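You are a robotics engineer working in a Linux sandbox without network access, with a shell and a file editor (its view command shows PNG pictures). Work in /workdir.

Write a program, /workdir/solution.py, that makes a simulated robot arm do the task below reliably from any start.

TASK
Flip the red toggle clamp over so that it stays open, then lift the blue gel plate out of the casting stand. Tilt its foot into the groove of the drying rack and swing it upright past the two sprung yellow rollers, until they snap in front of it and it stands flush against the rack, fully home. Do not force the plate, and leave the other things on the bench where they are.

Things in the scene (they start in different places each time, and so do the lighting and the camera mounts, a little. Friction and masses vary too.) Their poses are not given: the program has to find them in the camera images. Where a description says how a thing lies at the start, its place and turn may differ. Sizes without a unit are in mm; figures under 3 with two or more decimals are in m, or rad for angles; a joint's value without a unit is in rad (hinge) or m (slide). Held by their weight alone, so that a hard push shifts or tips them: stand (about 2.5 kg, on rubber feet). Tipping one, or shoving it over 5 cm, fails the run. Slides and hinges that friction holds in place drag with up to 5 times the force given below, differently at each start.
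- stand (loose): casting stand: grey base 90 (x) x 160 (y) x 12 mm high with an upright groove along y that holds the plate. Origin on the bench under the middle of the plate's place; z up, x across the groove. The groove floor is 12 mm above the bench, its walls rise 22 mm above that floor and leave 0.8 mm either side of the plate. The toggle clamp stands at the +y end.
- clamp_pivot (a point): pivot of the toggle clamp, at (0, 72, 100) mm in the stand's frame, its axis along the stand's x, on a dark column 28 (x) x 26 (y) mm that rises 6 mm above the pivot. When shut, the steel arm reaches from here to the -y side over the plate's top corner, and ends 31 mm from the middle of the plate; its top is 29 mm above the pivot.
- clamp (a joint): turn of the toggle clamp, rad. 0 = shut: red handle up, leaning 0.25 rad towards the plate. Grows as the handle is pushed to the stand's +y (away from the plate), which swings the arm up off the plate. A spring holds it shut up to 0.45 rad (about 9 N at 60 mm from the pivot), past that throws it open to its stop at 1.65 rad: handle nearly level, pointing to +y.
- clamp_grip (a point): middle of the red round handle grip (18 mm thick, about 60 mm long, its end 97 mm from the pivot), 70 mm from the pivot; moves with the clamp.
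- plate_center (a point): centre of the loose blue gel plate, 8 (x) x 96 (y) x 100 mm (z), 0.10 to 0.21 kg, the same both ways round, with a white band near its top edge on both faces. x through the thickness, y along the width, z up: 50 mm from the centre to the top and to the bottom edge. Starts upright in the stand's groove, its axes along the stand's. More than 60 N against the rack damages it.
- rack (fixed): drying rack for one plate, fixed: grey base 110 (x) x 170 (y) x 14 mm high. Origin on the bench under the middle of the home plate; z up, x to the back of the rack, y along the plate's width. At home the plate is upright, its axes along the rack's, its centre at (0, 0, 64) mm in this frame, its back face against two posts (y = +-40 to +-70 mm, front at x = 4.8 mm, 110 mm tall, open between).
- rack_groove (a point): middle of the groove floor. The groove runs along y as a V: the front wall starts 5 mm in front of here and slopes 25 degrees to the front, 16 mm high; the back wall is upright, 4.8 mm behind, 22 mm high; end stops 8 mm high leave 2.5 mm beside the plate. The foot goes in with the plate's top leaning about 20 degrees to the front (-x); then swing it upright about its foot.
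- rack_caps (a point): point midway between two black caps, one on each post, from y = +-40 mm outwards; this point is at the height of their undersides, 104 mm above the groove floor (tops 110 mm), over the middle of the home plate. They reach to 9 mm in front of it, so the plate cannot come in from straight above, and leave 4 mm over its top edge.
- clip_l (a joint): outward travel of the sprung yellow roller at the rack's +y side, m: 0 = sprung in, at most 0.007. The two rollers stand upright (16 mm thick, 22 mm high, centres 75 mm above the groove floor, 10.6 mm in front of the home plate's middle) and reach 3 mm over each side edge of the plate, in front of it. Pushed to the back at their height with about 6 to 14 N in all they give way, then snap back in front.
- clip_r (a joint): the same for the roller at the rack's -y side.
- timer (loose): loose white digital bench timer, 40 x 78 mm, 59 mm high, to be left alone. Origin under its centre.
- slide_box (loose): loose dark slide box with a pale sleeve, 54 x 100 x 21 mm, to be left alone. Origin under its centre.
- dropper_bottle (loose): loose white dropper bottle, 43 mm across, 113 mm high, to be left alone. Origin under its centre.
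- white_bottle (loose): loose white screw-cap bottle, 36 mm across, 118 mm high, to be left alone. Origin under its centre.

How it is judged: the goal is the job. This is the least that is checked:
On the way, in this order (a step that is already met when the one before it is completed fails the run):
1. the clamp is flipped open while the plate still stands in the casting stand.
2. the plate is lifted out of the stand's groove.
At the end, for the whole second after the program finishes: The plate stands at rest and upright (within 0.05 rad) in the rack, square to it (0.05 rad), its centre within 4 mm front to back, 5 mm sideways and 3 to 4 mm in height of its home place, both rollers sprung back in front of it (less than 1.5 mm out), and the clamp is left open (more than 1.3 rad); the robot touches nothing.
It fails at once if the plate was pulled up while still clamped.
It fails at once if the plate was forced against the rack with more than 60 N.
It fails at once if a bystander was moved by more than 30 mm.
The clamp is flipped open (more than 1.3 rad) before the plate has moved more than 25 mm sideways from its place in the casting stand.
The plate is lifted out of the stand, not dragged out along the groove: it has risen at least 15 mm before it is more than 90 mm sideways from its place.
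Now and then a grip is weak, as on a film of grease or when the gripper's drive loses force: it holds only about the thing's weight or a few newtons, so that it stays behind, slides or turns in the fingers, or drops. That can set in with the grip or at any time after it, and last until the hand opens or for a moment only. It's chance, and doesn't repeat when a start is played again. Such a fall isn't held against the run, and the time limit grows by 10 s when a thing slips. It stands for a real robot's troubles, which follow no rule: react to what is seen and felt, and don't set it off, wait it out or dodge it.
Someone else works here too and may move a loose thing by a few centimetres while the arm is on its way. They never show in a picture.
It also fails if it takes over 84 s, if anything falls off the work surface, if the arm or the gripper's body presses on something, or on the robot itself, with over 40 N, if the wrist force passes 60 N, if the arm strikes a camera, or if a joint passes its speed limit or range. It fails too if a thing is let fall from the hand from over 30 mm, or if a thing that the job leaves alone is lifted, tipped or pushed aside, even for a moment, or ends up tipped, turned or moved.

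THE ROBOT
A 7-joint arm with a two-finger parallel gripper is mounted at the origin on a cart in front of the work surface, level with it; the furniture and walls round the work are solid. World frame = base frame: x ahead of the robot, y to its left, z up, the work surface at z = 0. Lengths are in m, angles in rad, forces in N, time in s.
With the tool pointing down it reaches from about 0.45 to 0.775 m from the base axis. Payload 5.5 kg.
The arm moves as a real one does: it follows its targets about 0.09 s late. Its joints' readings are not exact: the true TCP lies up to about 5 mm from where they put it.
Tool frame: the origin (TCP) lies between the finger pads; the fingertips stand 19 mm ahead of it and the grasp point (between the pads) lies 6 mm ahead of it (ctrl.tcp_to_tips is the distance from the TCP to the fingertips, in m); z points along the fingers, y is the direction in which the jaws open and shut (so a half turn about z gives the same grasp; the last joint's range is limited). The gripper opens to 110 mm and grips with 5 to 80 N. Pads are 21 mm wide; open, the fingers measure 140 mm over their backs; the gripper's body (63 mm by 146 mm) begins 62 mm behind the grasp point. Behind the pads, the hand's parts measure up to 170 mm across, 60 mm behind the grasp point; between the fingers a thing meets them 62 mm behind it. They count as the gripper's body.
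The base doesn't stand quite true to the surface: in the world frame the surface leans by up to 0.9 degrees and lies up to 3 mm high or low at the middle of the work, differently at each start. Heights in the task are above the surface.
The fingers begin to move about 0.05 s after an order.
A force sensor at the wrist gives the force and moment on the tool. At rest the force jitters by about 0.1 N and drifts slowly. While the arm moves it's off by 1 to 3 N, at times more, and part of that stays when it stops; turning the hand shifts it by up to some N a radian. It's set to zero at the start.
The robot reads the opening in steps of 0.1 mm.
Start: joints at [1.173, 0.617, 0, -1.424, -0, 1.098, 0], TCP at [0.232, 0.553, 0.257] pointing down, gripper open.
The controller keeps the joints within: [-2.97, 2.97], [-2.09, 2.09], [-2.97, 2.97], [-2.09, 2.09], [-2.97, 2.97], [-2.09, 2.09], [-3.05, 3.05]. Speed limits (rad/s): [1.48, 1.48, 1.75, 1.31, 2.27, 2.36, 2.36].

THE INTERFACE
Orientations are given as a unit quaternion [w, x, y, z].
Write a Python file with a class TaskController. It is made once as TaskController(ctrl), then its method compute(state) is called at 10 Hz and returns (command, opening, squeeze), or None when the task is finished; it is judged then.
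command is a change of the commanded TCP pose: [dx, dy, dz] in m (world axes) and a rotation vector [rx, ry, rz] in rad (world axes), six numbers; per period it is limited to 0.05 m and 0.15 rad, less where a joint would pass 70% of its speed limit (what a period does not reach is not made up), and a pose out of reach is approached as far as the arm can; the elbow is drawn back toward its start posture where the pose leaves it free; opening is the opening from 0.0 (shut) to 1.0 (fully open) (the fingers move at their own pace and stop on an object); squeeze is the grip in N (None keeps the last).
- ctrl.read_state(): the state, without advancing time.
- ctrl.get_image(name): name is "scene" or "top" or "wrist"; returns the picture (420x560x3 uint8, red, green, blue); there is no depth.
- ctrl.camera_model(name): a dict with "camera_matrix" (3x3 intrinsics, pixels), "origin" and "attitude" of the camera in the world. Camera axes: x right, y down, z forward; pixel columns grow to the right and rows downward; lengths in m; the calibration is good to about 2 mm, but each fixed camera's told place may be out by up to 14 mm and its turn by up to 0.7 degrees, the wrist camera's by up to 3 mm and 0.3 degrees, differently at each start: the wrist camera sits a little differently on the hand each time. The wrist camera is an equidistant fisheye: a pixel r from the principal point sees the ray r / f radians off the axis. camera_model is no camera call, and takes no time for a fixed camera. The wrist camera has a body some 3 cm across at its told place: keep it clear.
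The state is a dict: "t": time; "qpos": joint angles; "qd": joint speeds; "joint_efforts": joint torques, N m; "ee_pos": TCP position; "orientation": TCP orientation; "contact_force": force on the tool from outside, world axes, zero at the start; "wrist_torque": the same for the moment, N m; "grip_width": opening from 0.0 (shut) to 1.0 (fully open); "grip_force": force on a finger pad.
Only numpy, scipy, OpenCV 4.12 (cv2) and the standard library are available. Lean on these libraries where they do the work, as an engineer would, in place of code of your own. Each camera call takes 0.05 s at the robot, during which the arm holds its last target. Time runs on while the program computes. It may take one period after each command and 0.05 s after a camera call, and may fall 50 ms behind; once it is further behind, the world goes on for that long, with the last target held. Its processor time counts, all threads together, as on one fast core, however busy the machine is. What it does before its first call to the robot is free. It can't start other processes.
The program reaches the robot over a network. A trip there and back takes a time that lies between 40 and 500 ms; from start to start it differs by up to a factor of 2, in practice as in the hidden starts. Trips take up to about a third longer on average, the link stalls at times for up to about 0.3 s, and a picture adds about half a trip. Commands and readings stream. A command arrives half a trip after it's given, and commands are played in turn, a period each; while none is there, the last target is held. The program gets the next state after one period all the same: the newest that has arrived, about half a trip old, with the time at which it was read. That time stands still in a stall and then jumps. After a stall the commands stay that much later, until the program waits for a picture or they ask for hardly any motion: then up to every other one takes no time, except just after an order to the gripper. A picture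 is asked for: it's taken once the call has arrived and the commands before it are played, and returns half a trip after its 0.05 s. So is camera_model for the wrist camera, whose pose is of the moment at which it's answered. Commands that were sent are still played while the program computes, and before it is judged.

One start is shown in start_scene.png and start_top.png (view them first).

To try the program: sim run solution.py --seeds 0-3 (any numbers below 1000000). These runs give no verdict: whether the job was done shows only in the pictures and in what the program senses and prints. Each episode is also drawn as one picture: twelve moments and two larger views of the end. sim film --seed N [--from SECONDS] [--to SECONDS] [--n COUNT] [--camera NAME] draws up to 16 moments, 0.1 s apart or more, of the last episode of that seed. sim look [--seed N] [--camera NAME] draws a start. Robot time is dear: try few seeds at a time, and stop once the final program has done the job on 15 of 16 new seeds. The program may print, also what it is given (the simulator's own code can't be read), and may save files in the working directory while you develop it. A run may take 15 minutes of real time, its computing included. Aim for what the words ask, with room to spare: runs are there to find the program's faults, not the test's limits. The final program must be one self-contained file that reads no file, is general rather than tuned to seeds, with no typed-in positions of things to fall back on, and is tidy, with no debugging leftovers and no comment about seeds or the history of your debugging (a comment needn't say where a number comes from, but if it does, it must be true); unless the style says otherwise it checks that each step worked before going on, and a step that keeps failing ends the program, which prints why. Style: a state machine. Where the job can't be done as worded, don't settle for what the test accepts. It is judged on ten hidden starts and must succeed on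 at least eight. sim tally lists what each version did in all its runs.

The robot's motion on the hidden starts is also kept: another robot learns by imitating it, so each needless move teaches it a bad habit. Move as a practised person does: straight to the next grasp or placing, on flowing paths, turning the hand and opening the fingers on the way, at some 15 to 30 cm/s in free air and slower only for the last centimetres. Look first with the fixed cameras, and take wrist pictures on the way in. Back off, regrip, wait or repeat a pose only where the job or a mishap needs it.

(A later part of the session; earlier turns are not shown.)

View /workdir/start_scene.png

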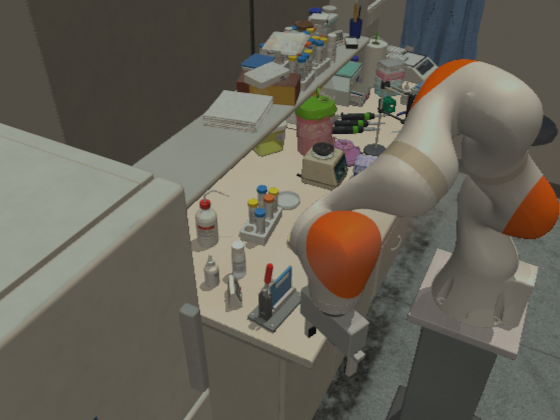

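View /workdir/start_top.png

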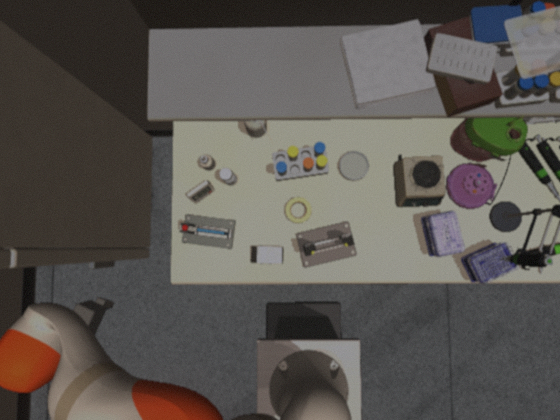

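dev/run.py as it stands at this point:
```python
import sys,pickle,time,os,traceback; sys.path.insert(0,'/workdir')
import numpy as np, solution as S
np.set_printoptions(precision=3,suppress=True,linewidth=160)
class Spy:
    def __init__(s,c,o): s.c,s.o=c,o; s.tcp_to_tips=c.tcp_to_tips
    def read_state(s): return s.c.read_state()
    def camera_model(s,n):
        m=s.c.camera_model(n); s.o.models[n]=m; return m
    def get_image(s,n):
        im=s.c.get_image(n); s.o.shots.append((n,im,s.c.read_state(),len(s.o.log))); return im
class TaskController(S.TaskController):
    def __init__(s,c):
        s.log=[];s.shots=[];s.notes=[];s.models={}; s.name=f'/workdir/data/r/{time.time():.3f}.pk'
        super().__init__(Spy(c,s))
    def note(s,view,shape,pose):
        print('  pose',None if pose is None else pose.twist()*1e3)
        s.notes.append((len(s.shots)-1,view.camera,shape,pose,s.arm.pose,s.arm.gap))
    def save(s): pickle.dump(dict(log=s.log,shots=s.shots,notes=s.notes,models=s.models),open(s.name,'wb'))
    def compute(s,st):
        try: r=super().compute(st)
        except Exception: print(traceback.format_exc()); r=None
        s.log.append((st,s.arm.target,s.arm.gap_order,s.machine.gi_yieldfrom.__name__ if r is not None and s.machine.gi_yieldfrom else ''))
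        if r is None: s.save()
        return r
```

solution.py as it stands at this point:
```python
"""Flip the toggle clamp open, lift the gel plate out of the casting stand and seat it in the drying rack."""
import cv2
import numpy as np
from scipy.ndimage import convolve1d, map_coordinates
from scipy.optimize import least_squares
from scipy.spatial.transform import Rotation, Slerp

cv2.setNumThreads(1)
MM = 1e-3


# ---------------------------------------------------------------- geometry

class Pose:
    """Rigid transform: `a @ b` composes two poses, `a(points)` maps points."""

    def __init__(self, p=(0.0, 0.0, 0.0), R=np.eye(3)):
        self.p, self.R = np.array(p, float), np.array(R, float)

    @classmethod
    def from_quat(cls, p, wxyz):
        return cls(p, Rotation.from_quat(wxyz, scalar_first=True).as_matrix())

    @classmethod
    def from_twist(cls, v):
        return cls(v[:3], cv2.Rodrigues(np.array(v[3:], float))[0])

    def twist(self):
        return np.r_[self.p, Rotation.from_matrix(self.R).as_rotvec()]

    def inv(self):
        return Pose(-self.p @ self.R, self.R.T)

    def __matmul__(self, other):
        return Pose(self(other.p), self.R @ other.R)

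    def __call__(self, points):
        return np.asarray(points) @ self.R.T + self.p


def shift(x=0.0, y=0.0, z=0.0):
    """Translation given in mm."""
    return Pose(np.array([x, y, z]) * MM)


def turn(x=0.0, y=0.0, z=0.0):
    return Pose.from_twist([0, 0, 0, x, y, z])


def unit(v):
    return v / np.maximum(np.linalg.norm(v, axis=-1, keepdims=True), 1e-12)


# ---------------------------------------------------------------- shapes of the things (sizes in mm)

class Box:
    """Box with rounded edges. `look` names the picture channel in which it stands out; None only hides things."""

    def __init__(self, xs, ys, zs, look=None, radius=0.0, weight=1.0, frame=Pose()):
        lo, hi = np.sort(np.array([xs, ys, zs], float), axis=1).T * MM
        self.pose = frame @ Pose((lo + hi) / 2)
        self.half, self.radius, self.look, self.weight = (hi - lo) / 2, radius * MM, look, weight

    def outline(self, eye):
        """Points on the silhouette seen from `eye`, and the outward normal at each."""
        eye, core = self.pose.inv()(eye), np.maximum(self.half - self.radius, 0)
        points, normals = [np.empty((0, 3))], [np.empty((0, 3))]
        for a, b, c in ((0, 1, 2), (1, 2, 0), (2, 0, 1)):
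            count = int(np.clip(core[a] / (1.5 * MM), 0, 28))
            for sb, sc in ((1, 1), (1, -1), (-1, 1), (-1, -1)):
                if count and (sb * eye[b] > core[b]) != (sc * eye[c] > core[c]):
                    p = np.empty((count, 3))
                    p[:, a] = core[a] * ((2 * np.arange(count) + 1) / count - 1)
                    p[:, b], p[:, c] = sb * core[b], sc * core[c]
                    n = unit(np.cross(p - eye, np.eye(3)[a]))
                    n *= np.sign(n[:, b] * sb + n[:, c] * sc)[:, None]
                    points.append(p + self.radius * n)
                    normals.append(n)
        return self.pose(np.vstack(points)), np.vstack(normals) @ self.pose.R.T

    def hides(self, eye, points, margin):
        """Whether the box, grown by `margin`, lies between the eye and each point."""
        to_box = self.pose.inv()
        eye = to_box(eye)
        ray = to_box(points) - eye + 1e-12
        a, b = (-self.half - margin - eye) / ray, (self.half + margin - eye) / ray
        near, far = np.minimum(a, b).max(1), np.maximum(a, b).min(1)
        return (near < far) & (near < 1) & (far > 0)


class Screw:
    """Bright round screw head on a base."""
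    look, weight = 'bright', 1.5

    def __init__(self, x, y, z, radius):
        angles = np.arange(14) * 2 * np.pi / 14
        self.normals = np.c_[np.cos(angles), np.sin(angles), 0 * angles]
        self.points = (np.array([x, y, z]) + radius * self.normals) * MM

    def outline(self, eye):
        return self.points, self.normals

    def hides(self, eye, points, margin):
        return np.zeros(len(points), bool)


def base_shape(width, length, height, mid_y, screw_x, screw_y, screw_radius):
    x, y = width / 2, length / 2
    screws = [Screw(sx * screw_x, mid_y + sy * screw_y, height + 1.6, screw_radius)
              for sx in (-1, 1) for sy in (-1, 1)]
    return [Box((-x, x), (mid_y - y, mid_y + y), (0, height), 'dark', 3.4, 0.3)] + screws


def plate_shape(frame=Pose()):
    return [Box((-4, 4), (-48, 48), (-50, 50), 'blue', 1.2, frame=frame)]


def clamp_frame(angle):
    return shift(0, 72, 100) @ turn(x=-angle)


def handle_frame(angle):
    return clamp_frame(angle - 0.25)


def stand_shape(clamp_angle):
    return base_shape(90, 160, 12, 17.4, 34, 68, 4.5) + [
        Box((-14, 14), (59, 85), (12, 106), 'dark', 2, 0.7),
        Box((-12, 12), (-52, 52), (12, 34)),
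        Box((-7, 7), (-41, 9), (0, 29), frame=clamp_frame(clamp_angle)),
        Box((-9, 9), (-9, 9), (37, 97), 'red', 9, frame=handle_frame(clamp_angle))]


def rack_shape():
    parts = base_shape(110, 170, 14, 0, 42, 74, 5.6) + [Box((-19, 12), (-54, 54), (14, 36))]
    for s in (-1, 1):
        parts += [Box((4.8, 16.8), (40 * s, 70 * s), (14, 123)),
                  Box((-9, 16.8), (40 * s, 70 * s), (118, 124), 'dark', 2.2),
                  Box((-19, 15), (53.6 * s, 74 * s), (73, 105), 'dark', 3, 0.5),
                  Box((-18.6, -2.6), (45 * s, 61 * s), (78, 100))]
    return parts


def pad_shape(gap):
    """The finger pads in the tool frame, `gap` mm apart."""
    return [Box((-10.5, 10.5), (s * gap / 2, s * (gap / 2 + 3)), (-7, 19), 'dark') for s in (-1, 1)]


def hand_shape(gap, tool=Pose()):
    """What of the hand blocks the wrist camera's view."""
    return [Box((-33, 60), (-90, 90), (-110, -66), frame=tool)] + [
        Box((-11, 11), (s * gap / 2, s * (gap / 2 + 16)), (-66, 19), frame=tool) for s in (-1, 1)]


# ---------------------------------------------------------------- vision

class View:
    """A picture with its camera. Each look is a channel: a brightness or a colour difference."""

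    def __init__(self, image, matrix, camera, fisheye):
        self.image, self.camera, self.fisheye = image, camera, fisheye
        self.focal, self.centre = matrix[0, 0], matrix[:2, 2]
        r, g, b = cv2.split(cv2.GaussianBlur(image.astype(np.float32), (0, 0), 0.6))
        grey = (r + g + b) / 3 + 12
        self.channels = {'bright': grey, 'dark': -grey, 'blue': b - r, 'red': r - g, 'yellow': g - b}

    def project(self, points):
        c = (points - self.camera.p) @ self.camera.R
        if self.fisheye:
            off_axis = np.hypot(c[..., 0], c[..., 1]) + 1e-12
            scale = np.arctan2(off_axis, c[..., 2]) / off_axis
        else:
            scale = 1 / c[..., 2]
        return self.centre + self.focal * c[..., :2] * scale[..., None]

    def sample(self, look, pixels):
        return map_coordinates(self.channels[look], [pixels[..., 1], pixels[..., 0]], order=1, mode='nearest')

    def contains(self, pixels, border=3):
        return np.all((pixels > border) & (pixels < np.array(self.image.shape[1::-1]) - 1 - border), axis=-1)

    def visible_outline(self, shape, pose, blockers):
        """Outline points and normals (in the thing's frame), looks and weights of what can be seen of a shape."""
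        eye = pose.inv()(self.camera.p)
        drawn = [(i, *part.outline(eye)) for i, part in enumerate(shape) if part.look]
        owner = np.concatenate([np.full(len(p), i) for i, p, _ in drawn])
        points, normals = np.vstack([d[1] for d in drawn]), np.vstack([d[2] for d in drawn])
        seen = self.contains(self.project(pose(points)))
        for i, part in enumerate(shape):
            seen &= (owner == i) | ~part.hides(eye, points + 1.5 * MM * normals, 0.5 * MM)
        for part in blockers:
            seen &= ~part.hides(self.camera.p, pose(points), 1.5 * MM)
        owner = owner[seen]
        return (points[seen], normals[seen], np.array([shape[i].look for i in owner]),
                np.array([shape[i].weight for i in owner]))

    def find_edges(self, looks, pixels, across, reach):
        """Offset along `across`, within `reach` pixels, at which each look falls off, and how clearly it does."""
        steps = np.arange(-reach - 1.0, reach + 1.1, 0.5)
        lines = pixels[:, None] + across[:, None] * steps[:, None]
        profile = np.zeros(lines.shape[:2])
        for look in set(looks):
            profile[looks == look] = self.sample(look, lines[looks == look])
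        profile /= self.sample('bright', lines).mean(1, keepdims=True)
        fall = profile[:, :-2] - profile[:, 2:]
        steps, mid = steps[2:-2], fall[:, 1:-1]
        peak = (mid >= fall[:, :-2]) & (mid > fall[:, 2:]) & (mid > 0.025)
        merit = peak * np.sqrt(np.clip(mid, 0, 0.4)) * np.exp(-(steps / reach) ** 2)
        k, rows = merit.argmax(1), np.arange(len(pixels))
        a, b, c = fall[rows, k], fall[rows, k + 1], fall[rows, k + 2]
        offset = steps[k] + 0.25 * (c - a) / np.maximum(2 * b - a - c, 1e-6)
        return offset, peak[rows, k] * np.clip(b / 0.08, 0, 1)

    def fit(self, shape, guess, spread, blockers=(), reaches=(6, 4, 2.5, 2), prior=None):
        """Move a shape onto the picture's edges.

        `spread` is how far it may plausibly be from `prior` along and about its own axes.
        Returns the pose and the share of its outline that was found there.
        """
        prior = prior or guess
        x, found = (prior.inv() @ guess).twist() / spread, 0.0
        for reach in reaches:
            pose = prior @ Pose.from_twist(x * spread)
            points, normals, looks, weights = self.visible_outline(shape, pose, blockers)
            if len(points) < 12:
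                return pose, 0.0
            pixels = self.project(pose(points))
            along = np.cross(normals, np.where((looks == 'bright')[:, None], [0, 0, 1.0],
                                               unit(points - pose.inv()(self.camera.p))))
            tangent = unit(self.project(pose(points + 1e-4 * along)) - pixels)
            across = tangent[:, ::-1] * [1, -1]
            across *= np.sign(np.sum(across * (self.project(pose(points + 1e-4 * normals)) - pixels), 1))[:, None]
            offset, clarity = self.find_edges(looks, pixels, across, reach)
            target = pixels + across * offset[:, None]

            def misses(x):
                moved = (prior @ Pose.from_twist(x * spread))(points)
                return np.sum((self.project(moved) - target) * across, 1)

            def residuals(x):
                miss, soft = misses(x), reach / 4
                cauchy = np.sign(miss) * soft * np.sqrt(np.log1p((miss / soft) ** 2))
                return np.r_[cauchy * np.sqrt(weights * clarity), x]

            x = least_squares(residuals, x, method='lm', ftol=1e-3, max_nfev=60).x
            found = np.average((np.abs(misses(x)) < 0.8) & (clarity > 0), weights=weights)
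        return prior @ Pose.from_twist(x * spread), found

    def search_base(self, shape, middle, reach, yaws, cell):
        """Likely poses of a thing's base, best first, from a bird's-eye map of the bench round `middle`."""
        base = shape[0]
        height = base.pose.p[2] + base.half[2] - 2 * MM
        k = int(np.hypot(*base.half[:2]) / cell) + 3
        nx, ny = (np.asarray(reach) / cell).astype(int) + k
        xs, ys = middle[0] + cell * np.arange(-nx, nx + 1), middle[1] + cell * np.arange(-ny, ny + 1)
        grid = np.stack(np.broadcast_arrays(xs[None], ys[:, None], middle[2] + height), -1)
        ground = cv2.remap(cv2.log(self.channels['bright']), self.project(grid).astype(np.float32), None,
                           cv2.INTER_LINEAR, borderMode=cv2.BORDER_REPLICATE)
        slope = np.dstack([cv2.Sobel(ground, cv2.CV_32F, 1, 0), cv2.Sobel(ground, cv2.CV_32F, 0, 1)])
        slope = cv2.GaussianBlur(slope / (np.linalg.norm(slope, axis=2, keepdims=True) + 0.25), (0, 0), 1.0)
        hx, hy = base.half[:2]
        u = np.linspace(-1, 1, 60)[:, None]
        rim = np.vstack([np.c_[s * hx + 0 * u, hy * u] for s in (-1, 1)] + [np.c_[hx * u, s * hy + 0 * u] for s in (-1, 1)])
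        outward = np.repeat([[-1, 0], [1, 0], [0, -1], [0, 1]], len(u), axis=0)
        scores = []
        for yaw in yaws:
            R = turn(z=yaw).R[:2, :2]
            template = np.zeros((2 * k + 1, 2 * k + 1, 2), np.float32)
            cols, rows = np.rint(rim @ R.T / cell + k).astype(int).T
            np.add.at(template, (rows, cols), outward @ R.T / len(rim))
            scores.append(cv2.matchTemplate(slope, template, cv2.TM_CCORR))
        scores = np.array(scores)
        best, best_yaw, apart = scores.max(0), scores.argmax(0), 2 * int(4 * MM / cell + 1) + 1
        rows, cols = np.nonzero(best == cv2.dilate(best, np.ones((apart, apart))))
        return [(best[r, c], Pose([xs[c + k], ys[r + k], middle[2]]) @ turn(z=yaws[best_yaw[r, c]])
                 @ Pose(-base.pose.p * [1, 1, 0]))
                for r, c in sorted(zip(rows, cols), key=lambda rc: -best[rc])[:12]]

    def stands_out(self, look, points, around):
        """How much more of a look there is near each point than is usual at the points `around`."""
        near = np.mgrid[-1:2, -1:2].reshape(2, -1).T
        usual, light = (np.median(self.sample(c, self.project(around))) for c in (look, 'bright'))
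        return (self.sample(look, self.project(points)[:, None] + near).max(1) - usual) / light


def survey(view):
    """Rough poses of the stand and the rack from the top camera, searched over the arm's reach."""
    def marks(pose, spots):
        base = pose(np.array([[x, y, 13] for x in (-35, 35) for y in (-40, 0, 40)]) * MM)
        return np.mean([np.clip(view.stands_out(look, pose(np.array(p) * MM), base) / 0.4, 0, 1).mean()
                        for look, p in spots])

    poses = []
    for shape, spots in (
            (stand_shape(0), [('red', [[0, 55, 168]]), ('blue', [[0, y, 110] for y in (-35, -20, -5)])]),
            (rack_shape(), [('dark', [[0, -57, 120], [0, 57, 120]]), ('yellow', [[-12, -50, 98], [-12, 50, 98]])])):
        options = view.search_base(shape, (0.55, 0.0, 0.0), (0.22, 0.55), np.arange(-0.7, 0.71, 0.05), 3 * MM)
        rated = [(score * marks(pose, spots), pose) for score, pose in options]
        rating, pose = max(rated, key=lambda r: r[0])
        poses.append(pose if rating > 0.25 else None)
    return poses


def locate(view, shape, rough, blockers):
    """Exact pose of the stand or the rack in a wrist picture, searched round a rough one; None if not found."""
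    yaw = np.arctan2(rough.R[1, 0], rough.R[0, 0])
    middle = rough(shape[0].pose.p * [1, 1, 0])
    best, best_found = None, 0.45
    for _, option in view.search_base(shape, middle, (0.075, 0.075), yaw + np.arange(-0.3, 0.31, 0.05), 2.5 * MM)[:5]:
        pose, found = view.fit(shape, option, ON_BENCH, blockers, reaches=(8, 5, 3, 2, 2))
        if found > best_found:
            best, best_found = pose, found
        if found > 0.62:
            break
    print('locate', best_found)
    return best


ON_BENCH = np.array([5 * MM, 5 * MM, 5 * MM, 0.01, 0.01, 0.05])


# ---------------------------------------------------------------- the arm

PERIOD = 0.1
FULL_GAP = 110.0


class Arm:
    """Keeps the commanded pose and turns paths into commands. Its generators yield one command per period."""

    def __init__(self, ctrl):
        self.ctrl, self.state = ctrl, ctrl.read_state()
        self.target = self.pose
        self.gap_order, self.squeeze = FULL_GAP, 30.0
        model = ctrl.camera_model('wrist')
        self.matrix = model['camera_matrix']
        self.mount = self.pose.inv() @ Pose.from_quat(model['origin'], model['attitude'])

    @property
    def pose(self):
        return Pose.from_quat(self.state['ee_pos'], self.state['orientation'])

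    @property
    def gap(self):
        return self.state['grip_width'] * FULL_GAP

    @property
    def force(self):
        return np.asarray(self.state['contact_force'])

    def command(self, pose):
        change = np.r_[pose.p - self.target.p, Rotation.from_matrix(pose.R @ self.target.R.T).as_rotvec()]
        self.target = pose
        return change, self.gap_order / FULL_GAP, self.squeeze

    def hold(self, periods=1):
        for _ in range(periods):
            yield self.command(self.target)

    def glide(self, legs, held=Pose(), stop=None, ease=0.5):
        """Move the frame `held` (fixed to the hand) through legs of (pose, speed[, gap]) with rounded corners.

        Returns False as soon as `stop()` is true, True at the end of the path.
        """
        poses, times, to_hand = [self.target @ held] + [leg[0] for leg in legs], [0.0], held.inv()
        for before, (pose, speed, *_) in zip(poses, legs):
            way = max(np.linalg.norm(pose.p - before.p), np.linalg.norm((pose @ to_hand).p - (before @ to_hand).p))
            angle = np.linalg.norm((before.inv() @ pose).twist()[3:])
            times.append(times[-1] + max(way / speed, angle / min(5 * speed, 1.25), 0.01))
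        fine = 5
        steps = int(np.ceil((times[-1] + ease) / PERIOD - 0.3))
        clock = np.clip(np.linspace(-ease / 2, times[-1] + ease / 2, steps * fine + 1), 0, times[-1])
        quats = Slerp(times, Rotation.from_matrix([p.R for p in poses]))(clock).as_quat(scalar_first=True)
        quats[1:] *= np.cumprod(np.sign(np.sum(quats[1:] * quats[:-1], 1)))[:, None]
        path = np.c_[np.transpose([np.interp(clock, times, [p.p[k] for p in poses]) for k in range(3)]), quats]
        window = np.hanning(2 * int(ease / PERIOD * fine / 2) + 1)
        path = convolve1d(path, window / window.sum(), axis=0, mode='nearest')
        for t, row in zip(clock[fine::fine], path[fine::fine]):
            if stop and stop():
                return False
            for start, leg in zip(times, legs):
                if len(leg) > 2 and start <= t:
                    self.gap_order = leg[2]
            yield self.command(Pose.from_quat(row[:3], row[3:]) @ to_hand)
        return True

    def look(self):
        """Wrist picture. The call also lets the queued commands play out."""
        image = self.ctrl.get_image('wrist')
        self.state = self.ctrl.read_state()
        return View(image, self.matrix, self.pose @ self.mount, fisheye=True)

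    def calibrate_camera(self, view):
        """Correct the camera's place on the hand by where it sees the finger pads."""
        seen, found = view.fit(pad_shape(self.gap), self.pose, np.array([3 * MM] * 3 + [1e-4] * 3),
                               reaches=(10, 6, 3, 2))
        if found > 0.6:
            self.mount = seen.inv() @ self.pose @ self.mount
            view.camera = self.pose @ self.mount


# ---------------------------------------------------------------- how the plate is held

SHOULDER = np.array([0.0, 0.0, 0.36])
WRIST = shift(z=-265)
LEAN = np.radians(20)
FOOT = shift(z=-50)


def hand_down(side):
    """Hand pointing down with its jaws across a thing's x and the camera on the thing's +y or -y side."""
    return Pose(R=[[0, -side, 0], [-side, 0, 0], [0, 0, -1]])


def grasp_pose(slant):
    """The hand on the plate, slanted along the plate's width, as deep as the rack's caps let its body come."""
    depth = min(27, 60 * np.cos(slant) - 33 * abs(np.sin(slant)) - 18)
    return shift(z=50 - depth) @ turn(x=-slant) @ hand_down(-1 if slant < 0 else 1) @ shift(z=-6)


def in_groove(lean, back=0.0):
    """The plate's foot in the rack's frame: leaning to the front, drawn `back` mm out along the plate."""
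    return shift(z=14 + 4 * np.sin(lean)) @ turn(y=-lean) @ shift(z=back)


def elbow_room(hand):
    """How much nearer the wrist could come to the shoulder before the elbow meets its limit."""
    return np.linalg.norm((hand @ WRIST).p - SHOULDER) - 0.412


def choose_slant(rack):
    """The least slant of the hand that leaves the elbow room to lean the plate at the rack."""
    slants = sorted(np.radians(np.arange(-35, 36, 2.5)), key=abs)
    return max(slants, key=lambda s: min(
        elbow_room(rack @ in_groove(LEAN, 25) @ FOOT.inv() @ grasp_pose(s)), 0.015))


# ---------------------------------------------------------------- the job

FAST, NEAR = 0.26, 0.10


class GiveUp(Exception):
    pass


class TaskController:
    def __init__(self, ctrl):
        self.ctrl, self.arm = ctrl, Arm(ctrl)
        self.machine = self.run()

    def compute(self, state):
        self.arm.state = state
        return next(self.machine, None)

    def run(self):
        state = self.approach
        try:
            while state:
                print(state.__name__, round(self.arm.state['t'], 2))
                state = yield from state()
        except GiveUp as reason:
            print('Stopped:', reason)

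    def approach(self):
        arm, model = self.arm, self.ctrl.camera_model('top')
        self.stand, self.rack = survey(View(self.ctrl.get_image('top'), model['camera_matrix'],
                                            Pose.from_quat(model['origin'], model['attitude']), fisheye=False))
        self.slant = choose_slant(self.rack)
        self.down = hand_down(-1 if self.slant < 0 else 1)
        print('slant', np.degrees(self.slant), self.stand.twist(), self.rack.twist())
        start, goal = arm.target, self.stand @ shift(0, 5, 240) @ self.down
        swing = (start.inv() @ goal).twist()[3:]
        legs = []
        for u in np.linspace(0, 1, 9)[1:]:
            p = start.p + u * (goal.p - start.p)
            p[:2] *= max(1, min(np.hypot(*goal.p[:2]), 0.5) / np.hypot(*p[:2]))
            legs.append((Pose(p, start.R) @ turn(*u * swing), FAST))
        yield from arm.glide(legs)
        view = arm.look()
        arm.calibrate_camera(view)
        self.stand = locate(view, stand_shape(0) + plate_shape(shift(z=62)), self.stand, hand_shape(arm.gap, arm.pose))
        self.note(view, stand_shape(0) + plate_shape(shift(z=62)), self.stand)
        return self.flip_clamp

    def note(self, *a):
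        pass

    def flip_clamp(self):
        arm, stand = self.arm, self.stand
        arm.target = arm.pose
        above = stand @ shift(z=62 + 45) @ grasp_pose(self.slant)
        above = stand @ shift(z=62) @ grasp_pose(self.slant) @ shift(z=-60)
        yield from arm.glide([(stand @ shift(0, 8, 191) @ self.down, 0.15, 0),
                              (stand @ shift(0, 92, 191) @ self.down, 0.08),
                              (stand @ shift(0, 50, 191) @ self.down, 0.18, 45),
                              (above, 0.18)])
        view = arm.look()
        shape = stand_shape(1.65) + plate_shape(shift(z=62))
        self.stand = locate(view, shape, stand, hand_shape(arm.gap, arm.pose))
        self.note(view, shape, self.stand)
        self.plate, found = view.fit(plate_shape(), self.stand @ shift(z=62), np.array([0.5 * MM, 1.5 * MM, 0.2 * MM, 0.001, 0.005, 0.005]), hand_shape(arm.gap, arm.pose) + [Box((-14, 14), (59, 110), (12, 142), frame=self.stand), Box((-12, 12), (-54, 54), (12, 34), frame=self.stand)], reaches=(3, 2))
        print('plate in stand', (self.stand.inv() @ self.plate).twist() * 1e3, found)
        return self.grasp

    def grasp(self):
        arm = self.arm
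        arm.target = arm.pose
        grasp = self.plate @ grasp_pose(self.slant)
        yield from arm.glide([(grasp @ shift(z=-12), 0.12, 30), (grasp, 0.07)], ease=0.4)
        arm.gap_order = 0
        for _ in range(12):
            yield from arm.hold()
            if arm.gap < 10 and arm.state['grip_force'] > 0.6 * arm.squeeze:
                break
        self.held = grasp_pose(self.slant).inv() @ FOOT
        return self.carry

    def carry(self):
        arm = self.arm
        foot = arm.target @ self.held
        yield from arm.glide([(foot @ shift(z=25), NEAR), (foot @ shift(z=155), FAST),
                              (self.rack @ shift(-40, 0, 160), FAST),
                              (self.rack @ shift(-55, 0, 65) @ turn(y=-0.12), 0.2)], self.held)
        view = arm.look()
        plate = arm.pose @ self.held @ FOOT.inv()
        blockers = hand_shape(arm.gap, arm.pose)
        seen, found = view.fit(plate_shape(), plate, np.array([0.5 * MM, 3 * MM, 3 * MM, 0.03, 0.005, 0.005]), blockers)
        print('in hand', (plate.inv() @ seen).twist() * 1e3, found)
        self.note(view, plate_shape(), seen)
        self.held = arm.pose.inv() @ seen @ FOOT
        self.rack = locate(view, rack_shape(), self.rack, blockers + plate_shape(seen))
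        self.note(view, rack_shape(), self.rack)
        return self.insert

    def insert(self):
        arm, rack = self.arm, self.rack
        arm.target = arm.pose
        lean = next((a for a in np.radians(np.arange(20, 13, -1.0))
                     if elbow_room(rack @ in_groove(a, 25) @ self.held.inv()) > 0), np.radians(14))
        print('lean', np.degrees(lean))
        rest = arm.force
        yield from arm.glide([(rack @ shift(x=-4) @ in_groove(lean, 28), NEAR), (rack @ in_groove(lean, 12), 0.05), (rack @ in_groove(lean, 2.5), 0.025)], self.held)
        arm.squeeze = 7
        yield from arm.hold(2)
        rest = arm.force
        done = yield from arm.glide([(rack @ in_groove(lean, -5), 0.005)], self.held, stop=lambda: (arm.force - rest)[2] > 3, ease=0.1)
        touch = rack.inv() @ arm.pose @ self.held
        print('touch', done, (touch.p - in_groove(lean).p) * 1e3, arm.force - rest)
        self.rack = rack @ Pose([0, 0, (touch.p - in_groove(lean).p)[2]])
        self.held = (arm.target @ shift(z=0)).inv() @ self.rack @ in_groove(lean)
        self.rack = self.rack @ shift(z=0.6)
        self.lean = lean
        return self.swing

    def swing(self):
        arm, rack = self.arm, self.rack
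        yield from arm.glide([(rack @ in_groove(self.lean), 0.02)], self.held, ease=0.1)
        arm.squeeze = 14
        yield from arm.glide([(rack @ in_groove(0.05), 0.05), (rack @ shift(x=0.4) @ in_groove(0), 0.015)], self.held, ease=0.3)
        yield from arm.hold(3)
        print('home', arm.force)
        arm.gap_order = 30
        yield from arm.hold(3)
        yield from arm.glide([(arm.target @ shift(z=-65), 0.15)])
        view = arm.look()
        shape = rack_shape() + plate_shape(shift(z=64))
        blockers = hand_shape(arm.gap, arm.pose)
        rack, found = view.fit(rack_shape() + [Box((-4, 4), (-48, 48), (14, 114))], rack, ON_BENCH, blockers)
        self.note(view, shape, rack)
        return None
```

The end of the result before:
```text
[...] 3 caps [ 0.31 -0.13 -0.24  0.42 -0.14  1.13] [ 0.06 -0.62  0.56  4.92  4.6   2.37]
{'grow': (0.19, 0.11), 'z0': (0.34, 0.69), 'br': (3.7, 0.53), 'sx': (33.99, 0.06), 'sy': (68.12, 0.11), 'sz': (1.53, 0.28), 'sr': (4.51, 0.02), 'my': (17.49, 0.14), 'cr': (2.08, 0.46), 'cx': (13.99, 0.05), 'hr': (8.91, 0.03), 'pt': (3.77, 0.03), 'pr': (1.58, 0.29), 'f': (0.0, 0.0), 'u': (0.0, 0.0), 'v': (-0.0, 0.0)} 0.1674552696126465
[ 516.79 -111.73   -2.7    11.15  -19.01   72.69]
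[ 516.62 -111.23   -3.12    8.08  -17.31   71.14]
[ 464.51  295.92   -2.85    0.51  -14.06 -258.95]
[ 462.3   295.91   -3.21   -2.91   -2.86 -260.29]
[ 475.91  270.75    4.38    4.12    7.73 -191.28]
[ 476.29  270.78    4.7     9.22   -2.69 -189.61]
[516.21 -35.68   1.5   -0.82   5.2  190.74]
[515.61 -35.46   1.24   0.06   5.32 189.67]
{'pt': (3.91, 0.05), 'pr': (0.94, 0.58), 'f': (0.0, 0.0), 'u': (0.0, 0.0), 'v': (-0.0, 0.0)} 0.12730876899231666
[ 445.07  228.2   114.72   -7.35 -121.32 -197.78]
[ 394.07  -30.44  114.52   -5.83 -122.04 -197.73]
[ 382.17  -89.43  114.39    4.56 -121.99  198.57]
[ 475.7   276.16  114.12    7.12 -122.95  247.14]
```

```bash
cd /workdir; python3 - <<'E'
s=open('solution.py').read()
def rep(a,b):
    global s
    assert a in s,a
    s=s.replace(a,b)
rep("count = int(np.clip(core[a] / (1.5 * MM), 0, 28))","count = int(np.clip(core[a] / (1.5 * MM), 6, 28)) if core[a] > 2 * MM else 0")
rep("Box((-7, 7), (-41, 9), (0, 29), frame","Box((-9, 9), (-43, 9), (0, 33), frame"); rep("Box((-12, 12), (-52, 52), (12, 34))","Box((-12, 12), (-54, 54), (12, 34))")
rep("Box((-19, 12), (-54, 54), (14, 36))]","Box((-19, -7), (-54, 54), (14, 31)), Box((4.8, 12), (-54, 54), (14, 36))]")
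rep("    print('locate', best_found)\n","")
rep('''    def hides(self, eye, points, margin):
        """Whether''','''    def skeleton(self):
        """Points along all the edges."""
        grid = np.stack(np.meshgrid(*[np.linspace(-1, 1, 5)] * 3), -1).reshape(-1, 3)
        return self.pose(grid[np.sum(np.abs(grid) == 1, 1) >= 2] * self.half)

    def hides(self, eye, points, margin):
        """Whether''')
rep('''    def stands_out(self''','''    def rays(self, pixels):
        xy = (pixels - self.centre) / self.focal
        r = np.linalg.norm(xy, axis=-1, keepdims=True) + 1e-12
        angle = r if self.fisheye else np.arctan(r)
        return np.concatenate([xy / r * np.sin(angle), np.cos(angle)], -1) @ self.camera.R.T

    def is_coloured(self, look):
        return self.channels[look] > 0.25 * self.channels['bright']

    def rate_plates(self, poses, blockers):
        """For each pose of the plate: blue minus other pixels inside its silhouette, and the number of pixels."""
        skeleton = plate_shape()[0].skeleton()
        outlines = np.clip(self.project(np.array([pose(skeleton) for pose in poses])), -2000, 2000)
        size = np.array(self.image.shape[1::-1])
        low = np.clip(outlines.min((0, 1)), 0, size - 2).astype(int)
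        high = np.clip(outlines.max((0, 1)) + 2, low + 1, size).astype(int)
        votes = np.where(self.is_coloured('blue')[low[1]:high[1], low[0]:high[0]], 1, -1).astype(np.int8)
        pixels = np.stack(np.meshgrid(np.arange(low[0], high[0], 3), np.arange(low[1], high[1], 3)), -1)
        far = self.camera.p + 2 * self.rays(pixels + 1).reshape(-1, 3)
        hidden = np.zeros(len(far), bool)
        for part in blockers:
            hidden |= part.hides(self.camera.p, far, 0.0)
        hidden = hidden.reshape(pixels.shape[:2]).repeat(3, 0).repeat(3, 1)[:votes.shape[0], :votes.shape[1]]
        votes[hidden & (votes < 0)] = 0
        ratings = []
        for outline in outlines - low:
            x, y, w, h = cv2.boundingRect(np.maximum(outline, 0).astype(np.float32))
            patch = votes[y:y + h, x:x + w]
            inside = np.zeros((h, w), np.uint8)
            cv2.fillConvexPoly(inside, cv2.convexHull(np.rint(8 * (outline - (x, y))).astype(np.int32)), 1, shift=3)
            counted = patch[inside[:patch.shape[0], :patch.shape[1]] > 0]
            ratings.append((counted.sum(), np.count_nonzero(counted)))
        return np.array(ratings).T

    def stands_out(self''')
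rep('''

ON_BENCH = np.array([5 * MM, 5 * MM, 5 * MM, 0.01, 0.01, 0.05])
''','''

def find_plate(view, poses, spread, blockers):
    """The plate's exact pose, starting from the best of `poses`; None if none of them matches the picture.

    The first pose is the expected one, and is kept as the start unless another is clearly better.
    """
    rating, area = view.rate_plates(poses, blockers)
    best = 0 if rating[0] > 0.95 * rating.max() else rating.argmax()
    if rating[best] < max(150, 0.35 * area[best]):
        return None
    pose, found = view.fit(plate_shape(), poses[best], spread, blockers)
    print('  plate', best, rating[0], rating.max(), area[best], round(found, 2), (poses[0].inv() @ pose).twist() * 1e3)
    return pose if found > 0.5 else None


def placed(shape, pose):
    """The solid parts of a shape, moved to `pose`, as blockers."""
    return [part.moved(pose) for part in shape[5:]]


def clamp_is_shut(view, stand, blockers):
    """Whether the red handle is seen where it stands when shut."""
    axis = (stand @ handle_frame(0))(np.outer(np.arange(40, 92, 4), [0, 0, MM]))
    seen = view.contains(view.project(axis))
    for part in blockers:
        seen &= ~part.hides(view.camera.p, axis, 0.0)
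    cols, rows = np.rint(view.project(axis[seen])).astype(int).T
    print('  clamp', seen.sum(), view.is_coloured('red')[rows, cols].sum())
    return view.is_coloured('red')[rows, cols].sum() > 0.6 * seen.sum()
''')
rep("# ---------------------------------------------------------------- vision\n","""# ---------------------------------------------------------------- vision

# How far a fit may move a thing from its first guess, along (m) and about (rad) its own axes.
ON_BENCH = np.array([5 * MM, 5 * MM, 5 * MM, 0.01, 0.01, 0.05])
IN_STAND = np.array([0.7 * MM, 1.0 * MM, 0.2 * MM, 0.001, 0.005, 0.005])
IN_HAND = np.array([0.5 * MM, 2.0 * MM, 2.0 * MM, 0.015, 0.005, 0.005])
IN_RACK = np.array([3 * MM, 1.5 * MM, 0.5 * MM, 0.005, 0.05, 0.05])

""")
rep('''    def skeleton(self):''','''    def moved(self, pose):
        box = copy(self)
        box.pose = pose @ self.pose
        return box

    def skeleton(self):''')
rep("import cv2\n","from collections import Counter\nfrom copy import copy\n\nimport cv2\n")
rep('''    def hold(self, periods=1):
        for _ in range(periods):
            yield self.command(self.target)
''','''    def wait_until(self, condition, periods):
        """Hold still until the condition is met, at most for `periods`. Returns whether it was."""
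        for _ in range(periods):
            if condition():
                return True
            yield self.command(self.target)
        return condition()

    def has_arrived(self):
        return np.linalg.norm(self.pose.p - self.target.p) < 0.4 * MM

    def brake(self):
        """Let an interrupted free-air move run out."""
        step = self.last_step
        for share in (0.6, 0.3, 0.1):
            yield self.command(Pose(self.target.p + share * step, self.target.R))

    def grip(self, squeeze):
        """Shut the fingers. Returns whether they came to rest on something as thick as the plate."""
        self.gap_order, self.squeeze = 0.0, squeeze
        yield from self.wait_until(lambda: self.gap < 3 or (self.holds_plate() and self.state['grip_force'] > 2), 15)
        return self.holds_plate()

    def release(self, gap):
        self.gap_order, self.squeeze = gap, FIRM
        yield from self.wait_until(lambda: self.gap > min(gap - 3, 20), 15)

    def holds_plate(self):
        return 6 < self.gap < 10
''')
rep("        self.target = pose\n        return change","        self.target, self.last_step = pose, change[:3]\n        return change")
rep("self.target = self.pose\n        self.gap_order, self.squeeze = FULL_GAP, 30.0","self.target, self.last_step = self.pose, np.zeros(3)\n        self.gap_order, self.squeeze = FULL_GAP, FIRM")
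rep("FULL_GAP = 110.0\n","FULL_GAP = 110.0                     # mm\nFIRM, MILD, LIGHT = 40.0, 14.0, 7.0  # grips, N\n")
rep('''        self.state = self.ctrl.read_state()
        return View(''','''        self.state = self.ctrl.read_state()
        self.target = self.pose
        return View(''')
rep('''"""Wrist picture. The call also lets the queued commands play out."""''','''"""Wrist picture, in free air. The queued commands have played out by then, so the target is read back."""''')
rep('''    def calibrate_camera''','''    def shape(self):
        return hand_shape(self.gap, self.pose)

    def calibrate_camera''')
s=s[:s.index("# ---------------------------------------------------------------- the job")]+'''# ---------------------------------------------------------------- the job

FAST, NEAR = 0.26, 0.10  # m/s
ENTRY = 13               # mm from the groove floor at which the foot is still above the end stops
TRIES = 5


class GiveUp(Exception):
    """The job cannot go on; the message says why."""


class TaskController:
    """State machine. Each state is a generator that yields commands and returns the next state (None when done)."""

    def __init__(self, ctrl):
        self.ctrl, self.arm = ctrl, Arm(ctrl)
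        self.stand = self.rack = self.plate = None  # poses in the world
        self.slant, self.lean = 0.0, LEAN
        self.held = None                            # the plate's foot in the tool frame
        self.trouble = None
        self.machine = self.run()

    def compute(self, state):
        self.arm.state = state
        return next(self.machine, None)

    def run(self):
        state, visits = self.approach, Counter()
        try:
            while state:
                print(state.__name__, round(self.arm.state['t'], 2))
                visits[state] += 1
                if visits[state] > TRIES:
                    raise GiveUp(f'"{state.__name__}" keeps failing: {self.trouble}')
                state = yield from state()
            print('Done: the plate is home and the clamp is open.')
        except GiveUp as reason:
            print('Stopped:', reason)

    def retry(self, state, trouble):
        self.trouble = trouble
        print(f't = {self.arm.state["t"]:.1f} s: {trouble}')
        return state

    def note(self, *a):
        pass

    @property
    def down(self):
        return hand_down(-1 if self.slant < 0 else 1)

    def approach(self):
        """Find the stand and the rack with the top camera and swing over to the stand."""
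        model = self.ctrl.camera_model('top')
        camera = Pose.from_quat(model['origin'], model['attitude'])
        self.stand, self.rack = survey(View(self.ctrl.get_image('top'), model['camera_matrix'], camera, fisheye=False))
        if self.stand is None or self.rack is None:
            return self.retry(self.approach, 'the top camera does not show both the stand and the rack')
        self.slant = choose_slant(self.rack)
        print('  slant', np.degrees(self.slant), self.stand.twist(), self.rack.twist())
        start, goal = self.arm.target, self.stand @ shift(0, 5, 240) @ self.down
        swing = (start.inv() @ goal).twist()[3:]
        legs = []
        for u in np.linspace(0, 1, 9)[1:]:
            p = start.p + u * (goal.p - start.p)
            p[:2] *= max(1, min(np.hypot(*goal.p[:2]), 0.5) / np.hypot(*p[:2]))  # bow out round the robot's base
            legs.append((Pose(p, start.R) @ turn(*u * swing), FAST))
        yield from self.arm.glide(legs)
        return self.flip_clamp

    def flip_clamp(self):
        """Push the handle over with the shut fingers and come back to above the plate."""
        arm = self.arm
        view = arm.look()
        arm.calibrate_camera(view)
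        stand = locate(view, stand_shape(0) + plate_shape(shift(z=62)), self.stand, arm.shape())
        self.note(view, stand_shape(0) + plate_shape(shift(z=62)), stand)
        if stand is None:
            yield from arm.glide([(shift(z=25) @ arm.target, NEAR)])
            return self.retry(self.flip_clamp, 'the wrist camera does not find the stand')
        self.stand, rest, resisted = stand, arm.force, False

        def went_wrong():
            nonlocal resisted
            force, y = (arm.force - rest) @ stand.R, stand.inv()(arm.pose.p)[1]
            resisted |= y > 25 * MM and force[1] < -2.5
            return np.linalg.norm(force) > 28 or (y > 70 * MM and not resisted)

        if (yield from arm.glide([(stand @ shift(0, 8, 191) @ self.down, 0.15, 0),
                                  (stand @ shift(0, 93, 191) @ self.down, 0.08),
                                  (stand @ shift(0, 50, 191) @ self.down, 0.18, 45),
                                  (self.above(stand @ shift(z=62)), 0.18)], stop=went_wrong)):
            return self.check_clamp
        yield from self.rise_over_stand()
        return self.retry(self.flip_clamp, 'the handle did not give way as it should')

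    def rise_over_stand(self):
        over = self.stand @ shift(0, 5, 240) @ self.down
        up = Pose([*self.arm.target.p[:2], over.p[2]], self.arm.target.R)
        yield from self.arm.glide([(up, 0.15), (over, 0.15, FULL_GAP)])

    def above(self, plate):
        return plate @ grasp_pose(self.slant) @ shift(z=-60)

    def check_clamp(self):
        """From above the plate: see that the clamp is open and where exactly the plate stands."""
        arm = self.arm
        view = arm.look()
        stand = locate(view, stand_shape(1.65) + [Box((-4, 4), (-48, 48), (12, 112))], self.stand, arm.shape())
        self.note(view, stand_shape(1.65), stand)
        if stand is None or clamp_is_shut(view, stand, arm.shape()):
            yield from self.rise_over_stand()
            return self.retry(self.flip_clamp, 'the clamp is not seen open')
        self.stand = stand
        poses = [stand @ shift(z=12) @ turn(y=lean) @ FOOT.inv() for lean in (0, -0.035, 0.035, -0.07, 0.07)]
        self.plate = find_plate(view, poses, IN_STAND, arm.shape() + placed(stand_shape(1.65), stand))
        self.note(view, plate_shape(), self.plate)
        if self.plate is None:
            return self.retry(self.search_bench, 'the plate is not in the stand')
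        self.plate = Pose(self.plate.p, stand.R)
        return self.grasp

    def grasp(self):
        """Slide the fingers down over the plate and grip it."""
        arm, grasp = self.arm, self.plate @ grasp_pose(self.slant)
        rest = arm.force
        if ((yield from arm.glide([(grasp @ shift(z=-12), 0.12, 30), (grasp, 0.07)], ease=0.4,
                                  stop=lambda: np.linalg.norm(arm.force - rest) > 12))
                and (yield from arm.grip(FIRM))):
            self.held = grasp.inv() @ self.plate @ FOOT
            return self.carry
        yield from arm.release(45)
        yield from arm.glide([(self.above(self.plate), NEAR)])
        return self.retry(self.check_clamp, 'the fingers did not get hold of the plate')

    def carry(self):
        """Lift the plate straight out and carry it over the clamp and the posts to the front of the rack."""
        arm, rack = self.arm, self.rack
        foot, over = arm.target @ self.held, rack @ shift(-48, 0, 168)
        way = over.p - foot.p
        past_clamp = way @ self.stand.R[:, 1] > 0
        crest = foot @ shift(z=168) if past_clamp else Pose(foot.p + way * [0.3, 0.3, 1], foot.R)
        rest = arm.force
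        if (yield from arm.glide([(foot @ shift(z=25), NEAR), (foot @ shift(z=80), FAST), (crest, FAST), (over, FAST),
                                  (rack @ shift(-58, 0, 65) @ turn(y=-0.1), 0.2)], self.held,
                                 stop=lambda: not arm.holds_plate() or np.linalg.norm(arm.force - rest) > 25)):
            return self.aim
        left_behind = np.linalg.norm((arm.pose @ self.held).p[:2] - foot.p[:2]) < 15 * MM
        if arm.holds_plate():
            raise GiveUp('the plate caught on something on the way')
        yield from arm.brake()
        if not left_behind:
            return self.retry(self.search_bench, 'the plate slipped out of the fingers on the way')
        self.retry(None, 'the plate slipped out of the fingers over the stand')
        high = Pose([*self.above(self.plate).p[:2], max(arm.target.p[2], self.above(self.plate).p[2])], arm.target.R)
        yield from arm.glide([(high, 0.15, 45), (self.above(self.plate), 0.15)])
        return self.check_clamp

    def see_held_plate(self, view, blockers):
        """Measure how the plate sits in the fingers, where it may have slid or turned."""
        arm, grasp = self.arm, self.arm.pose @ shift(z=6)
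        plate = arm.pose @ self.held @ FOOT.inv()
        pinch = Pose(plate.inv()(grasp.p))
        moves = [(0, 0, 0)] + [(y, z, a) for y in (-5, 0, 5) for z in range(-36, 13, 4) for a in np.arange(-4, 5) * 0.05]
        seen = find_plate(view, [plate @ pinch @ turn(x=a) @ pinch.inv() @ shift(0, y, z) for y, z, a in moves],
                          IN_HAND, arm.shape()[:1] + blockers) if arm.holds_plate() else None
        self.note(view, plate_shape(), seen)
        if seen:
            change = (plate.inv() @ seen).twist()
            self.held = arm.pose.inv() @ plate @ Pose(change[:3] * [0, 1, 1]) @ turn(x=change[3]) @ FOOT
        return seen

    def aim(self):
        """Measure the rack and the held plate, then tilt the foot into the mouth of the groove."""
        arm = self.arm
        view = arm.look()
        plate = self.see_held_plate(view, [])
        if plate is None:
            return self.retry(self.search_bench if not arm.holds_plate() else self.aim, 'the plate is not seen in the fingers')
        rack = locate(view, rack_shape(), self.rack, arm.shape() + plate_shape(plate))
        self.note(view, rack_shape(), rack)
        if rack is None:
            yield from arm.glide([(shift(z=20) @ arm.target, NEAR)])
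            return self.retry(self.aim, 'the wrist camera does not find the rack')
        self.rack = rack
        leans = LEAN - np.radians(np.arange(7))
        self.lean = max(leans, key=lambda a: min(elbow_room(rack @ in_groove(a, 25) @ self.held.inv()), 0))
        print('  lean', np.degrees(self.lean))
        rest = arm.force
        if (yield from arm.glide([(rack @ shift(x=-4) @ in_groove(self.lean, 30), NEAR),
                                  (rack @ in_groove(self.lean, ENTRY), 0.05)], self.held,
                                 stop=lambda: not arm.holds_plate() or np.linalg.norm(arm.force - rest) > 15)):
            return self.set_down
        if not arm.holds_plate():
            return self.retry(self.withdraw, 'the plate slipped out of the fingers at the rack')
        yield from arm.glide([(rack @ shift(-58, 0, 65) @ turn(y=-0.1), NEAR)], self.held)
        return self.retry(self.aim, 'the plate met something above the groove')

    def set_down(self):
        """After a last look, lower the foot to the groove floor. The light grip lets the plate yield to it."""
        arm = self.arm
        view = arm.look()
        if not arm.holds_plate():
            return self.retry(self.withdraw, 'the plate slipped out of the fingers at the rack')
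        self.see_held_plate(view, placed(rack_shape(), self.rack))
        plate = arm.pose @ self.held @ FOOT.inv()
        rack, found = view.fit(rack_shape(), self.rack, ON_BENCH, arm.shape() + plate_shape(plate))
        self.note(view, rack_shape(), rack)
        if found > 0.45:
            self.rack = rack
        seat, rest = self.rack @ in_groove(self.lean), arm.force

        def height():
            return (seat.inv() @ arm.pose @ self.held).p[2] / MM

        def support():
            return (arm.force - rest) @ seat.R[:, 2]

        arm.squeeze = LIGHT
        overshoot = 1.5
        if (yield from arm.glide([(seat @ shift(z=min(height(), ENTRY - 3)), 0.02), (seat @ shift(z=-overshoot), 0.016)],
                                 self.held, stop=lambda: support() > 5.5 and height() > 4, ease=0.2)):
            yield from arm.wait_until(lambda: support() > 2 or arm.has_arrived(), 10)
            print('  touch', height(), support())
            if support() > 2 and height() < 4:
                self.held = self.held @ shift(z=overshoot)
                return self.swing
        print('  miss', height(), support())
        arm.squeeze = FIRM
        yield from arm.glide([(seat @ shift(z=ENTRY + 3), 0.04)], self.held, ease=0.3)
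        return self.retry(self.set_down, 'the foot did not come down on the groove floor')

    def swing(self):
        """Swing the plate upright about its foot, past the rollers and up to the posts."""
        arm, rack = self.arm, self.rack
        arm.squeeze, rest = MILD, arm.force * [1, 1, 0]

        def jammed():
            return np.linalg.norm((arm.force - rest)[:2]) > 28 or not 6 < arm.gap < 11

        if (yield from arm.glide([(rack @ shift(z=0.8) @ in_groove(self.lean - 0.02), 0.03),
                                  (rack @ shift(z=1) @ in_groove(0.05), 0.05),
                                  (rack @ shift(0.5, 0, 1) @ in_groove(0), 0.02)], self.held, stop=jammed, ease=0.3)):
            yield from arm.wait_until(lambda: np.abs(arm.state['qd']).max() < 0.02, 8)
            print('  home', arm.force - rest)
            if not jammed():
                return self.withdraw
        self.retry(None, 'the plate did not swing home')
        if arm.gap < 6:
            return self.withdraw
        yield from arm.glide([(rack @ shift(z=0.5) @ in_groove(self.lean), 0.05)], self.held, ease=0.3)
        yield from arm.release(24)
        return self.regrip

    def regrip(self):
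        """Grip the plate that leans in the groove afresh and draw it back to the groove's mouth."""
        arm = self.arm
        if not (yield from arm.grip(FIRM)):
            return self.retry(self.withdraw, 'the fingers did not get hold of the plate in the rack')
        yield from arm.glide([(self.rack @ in_groove(self.lean, 2), 0.05),
                              (self.rack @ in_groove(self.lean, ENTRY + 3), 0.04)], self.held, ease=0.3)
        return self.set_down

    def withdraw(self):
        """Let go, draw the hand back and see whether the plate is home."""
        arm = self.arm
        if arm.gap > 6:
            yield from arm.release(30)
        yield from arm.glide([(arm.target @ shift(z=-30), 0.15), (arm.target @ shift(z=-62), 0.15, 45)])
        view = arm.look()
        home = self.rack @ in_groove(0) @ FOOT.inv()
        rack, found = view.fit(rack_shape(), self.rack, ON_BENCH, arm.shape() + plate_shape(home))
        self.note(view, rack_shape(), rack)
        if found > 0.45:
            self.rack = rack
        poses = [self.rack @ shift(x=-min(8 * lean, 4)) @ in_groove(lean) @ turn(z=yaw) @ FOOT.inv()
                 for lean in np.arange(0, 0.7, 0.03) for yaw in (0, -0.06, 0.06)]
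        plate = find_plate(view, poses, IN_RACK, arm.shape() + placed(rack_shape(), self.rack))
        self.note(view, plate_shape(), plate)
        if plate is None:
            return self.retry(self.search_bench, 'the plate is not in the rack')
        top_corners = (self.rack.inv() @ plate)(np.array([[0, -48, 50], [0, 48, 50]]) * MM)
        print('  top', top_corners[:, 0] * 1e3)
        if top_corners[:, 0].min() > -2.5 * MM:
            return None
        self.retry(None, 'the plate is in the rack but not home')
        lean = np.clip(np.arcsin(-top_corners[:, 0].mean() / (100 * MM)), 0, self.lean)
        grasp = self.rack @ in_groove(lean) @ FOOT.inv() @ grasp_pose(self.slant)
        self.held = grasp_pose(self.slant).inv() @ FOOT
        yield from arm.glide([(grasp @ shift(z=-60), NEAR, 75), (grasp, 0.07)])
        return self.regrip

    def search_bench(self):
        yield from self.arm.wait_until(lambda: False, 5)
        raise GiveUp('plate lost')
'''
open('solution.py','w').write(s)
E
sim run dev/run.py --seeds 9,0,1,2 | grep -v pose
```

```text
seed 9: ran (19.66 s, 0.82 s of it while the program computed)
  peaks (forces smoothed over 0.04 s; joint_speed as a share of its limit): {'wrist_N': 10.51, 'joint_speed': 0.38}
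  printed:
    approach 0.06
      slant 0.0 [ 0.526 -0.032  0.     0.     0.     0.15 ] [0.535 0.291 0.    0.    0.    0.25 ]
    flip_clamp 3.83
    check_clamp 6.62
      clamp 13 0
      plate 0 2421 2421 2745 0.93 [ 0.16   0.278 -0.038  0.012 -0.023 -4.137]
    grasp 6.85
    carry 8.21
    aim 11.32
      plate 0 3510 3679 4884 0.78 [-0.003 -0.463 -0.595 -2.358  0.448 -2.499]
      lean 20.0
    set_down 13.02
      plate 0 4032 4032 4562 0.58 [-0.344 -0.593 -0.721 -3.619  4.078 -5.338]
      touch -1.1383104923889802 9.020903741902709
    swing 14.52
      home [ 2.826  0.402 -2.028]
    withdraw 16.82
      plate 0 1777 1777 1855 1.0 [ 0.447 -0.001 -0.001 -0.001  6.048 -4.277]
      top [0.544 0.955]
    Done: the plate is home and the clamp is open.
seed 0: ran (26.76 s, 0.94 s of it while the program computed)
  peaks (forces smoothed over 0.04 s; joint_speed as a share of its limit): {'wrist_N': 11.27, 'joint_speed': 0.42}
  printed:
    approach 0.07
      slant -7.499999999999999 [ 0.479  0.16   0.     0.     0.    -0.3  ] [ 0.493 -0.165  0.     0.     0.     0.15 ]
    flip_clamp 3.73
    check_clamp 6.53
      clamp 0 0
      plate 0 2750 2750 2750 0.82 [-0.119 -1.037 -0.066 -0.011 -1.671 -4.994]
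    grasp 6.77
    carry 8.13
    aim 11.03
      plate 311 3954 4256 4948 0.76 [ 0.348  3.256 -4.772 -6.355 -0.65  -4.943]
      lean 20.0
    set_down 12.78
      plate 0 4484 4517 4792 0.72 [ 0.473  0.228 -0.352 -3.135 -3.121 -4.739]
      touch -1.45270210218304 0.165908366389004
      miss -1.45270210218304 0.165908366389004
    t = 15.2 s: the foot did not come down on the groove floor
    set_down 15.16
      plate 0 4433 4474 4751 0.73 [ 0.509  0.169 -0.396 -1.8   -3.13  -4.609]
      touch -1.1649883916429182 0.05928149230808358
      miss -1.1649883916429182 0.05928149230808358
    t = 17.7 s: the foot did not come down on the groove floor
    set_down 17.67
      plate 0 4425 4469 4743 0.73 [ 0.525  0.136 -0.337 -1.636 -2.908 -4.369]
      touch -1.3914677074464143 0.06303397651405297
      miss -1.3914677074464143 0.06303397651405297
    t = 20.2 s: the foot did not come down on the groove floor
    set_down 20.23
      plate 0 4414 4468 4732 0.73 [ 0.539  0.129 -0.277 -1.186 -2.692 -4.209]
      touch -1.408100187198058 0.2384555974350868
      miss -1.408100187198058 0.2384555974350868
    t = 22.7 s: the foot did not come down on the groove floor
    set_down 22.71
      plate 0 4398 4453 4724 0.73 [ 0.557  0.095 -0.259 -0.764 -2.529 -4.148]
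      touch -1.2112410365073683 0.04839639526821797
      miss -1.2112410365073683 0.04839639526821797
    t = 25.2 s: the foot did not come down on the groove floor
    set_down 25.21
    Stopped: "set_down" keeps failing: the foot did not come down on the groove floor
seed 1: ran (21.46 s, 0.76 s of it while the program computed)
  peaks (forces smoothed over 0.04 s; joint_speed as a share of its limit): {'wrist_N': 15.01, 'joint_speed': 0.44}
  printed:
    approach 0.08
      slant 0.0 [ 0.488 -0.146  0.     0.     0.     0.25 ] [ 0.496  0.222  0.     0.     0.    -0.05 ]
    flip_clamp 4.3
    check_clamp 7.17
      clamp 13 0
      plate 0 2497 2497 2897 0.91 [ 0.187  0.974 -0.062  0.003 -0.863 -3.215]
    grasp 7.47
    carry 8.94
    aim 12.34
      plate 0 3514 3590 5632 0.9 [ 0.101 -0.152 -0.183  0.642  1.016  2.682]
      lean 20.0
    set_down 14.22
      plate 0 3818 3855 5370 0.92 [ 0.162 -0.028  0.226 -1.935  0.552  4.053]
      touch -0.14566923704653623 15.29435257078218
    swing 15.78
      home [ 4.925  1.01  -1.847]
    withdraw 18.39
      plate 0 1631 1631 2215 1.0 [ 0.234 -0.001 -0.001 -0.003  3.156 -4.946]
      top [0.154 0.629]
    Done: the plate is home and the clamp is open.
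seed 2: ran (18.03 s, 0.78 s of it while the program computed)
  peaks (forces smoothed over 0.04 s; joint_speed as a share of its limit): {'wrist_N': 19.14, 'joint_speed': 0.34}
  printed:
    approach 0.05
      slant 5.0 [ 0.516  0.274  0.     0.     0.    -0.25 ] [ 0.544 -0.057  0.     0.     0.    -0.25 ]
    flip_clamp 2.7
    check_clamp 5.47
      clamp 13 0
      plate 0 2641 2641 2927 0.81 [ 0.003 -0.273 -0.014  0.025  2.154 -5.498]
    grasp 5.68
    carry 7.05
    aim 9.85
      plate 0 3951 4086 5247 0.79 [ 0.149 -0.377  0.381  9.277 -0.358 -1.882]
      lean 20.0
    set_down 11.55
      plate 0 4254 4254 4938 0.76 [ 0.096 -0.389 -0.126 -4.993 -0.336 -1.052]
      touch -0.16658664096751152 8.370234142078688
    swing 12.92
      home [ 2.615 -1.64  -0.758]
    withdraw 15.21
      plate 0 1699 1699 1763 1.0 [ 0.444 -0.001 -0.001 -0.001  5.998 -3.876]
      top [0.558 0.93 ]
    Done: the plate is home and the clamp is open.
seed 0 drawn, picture: /workdir/pics/film_22_0.png
seed 1 drawn, picture: /workdir/pics/film_22_1.png
seed 2 drawn, picture: /workdir/pics/film_22_2.png
seed 9 drawn, picture: /workdir/pics/film_22_9.png
4 run
```

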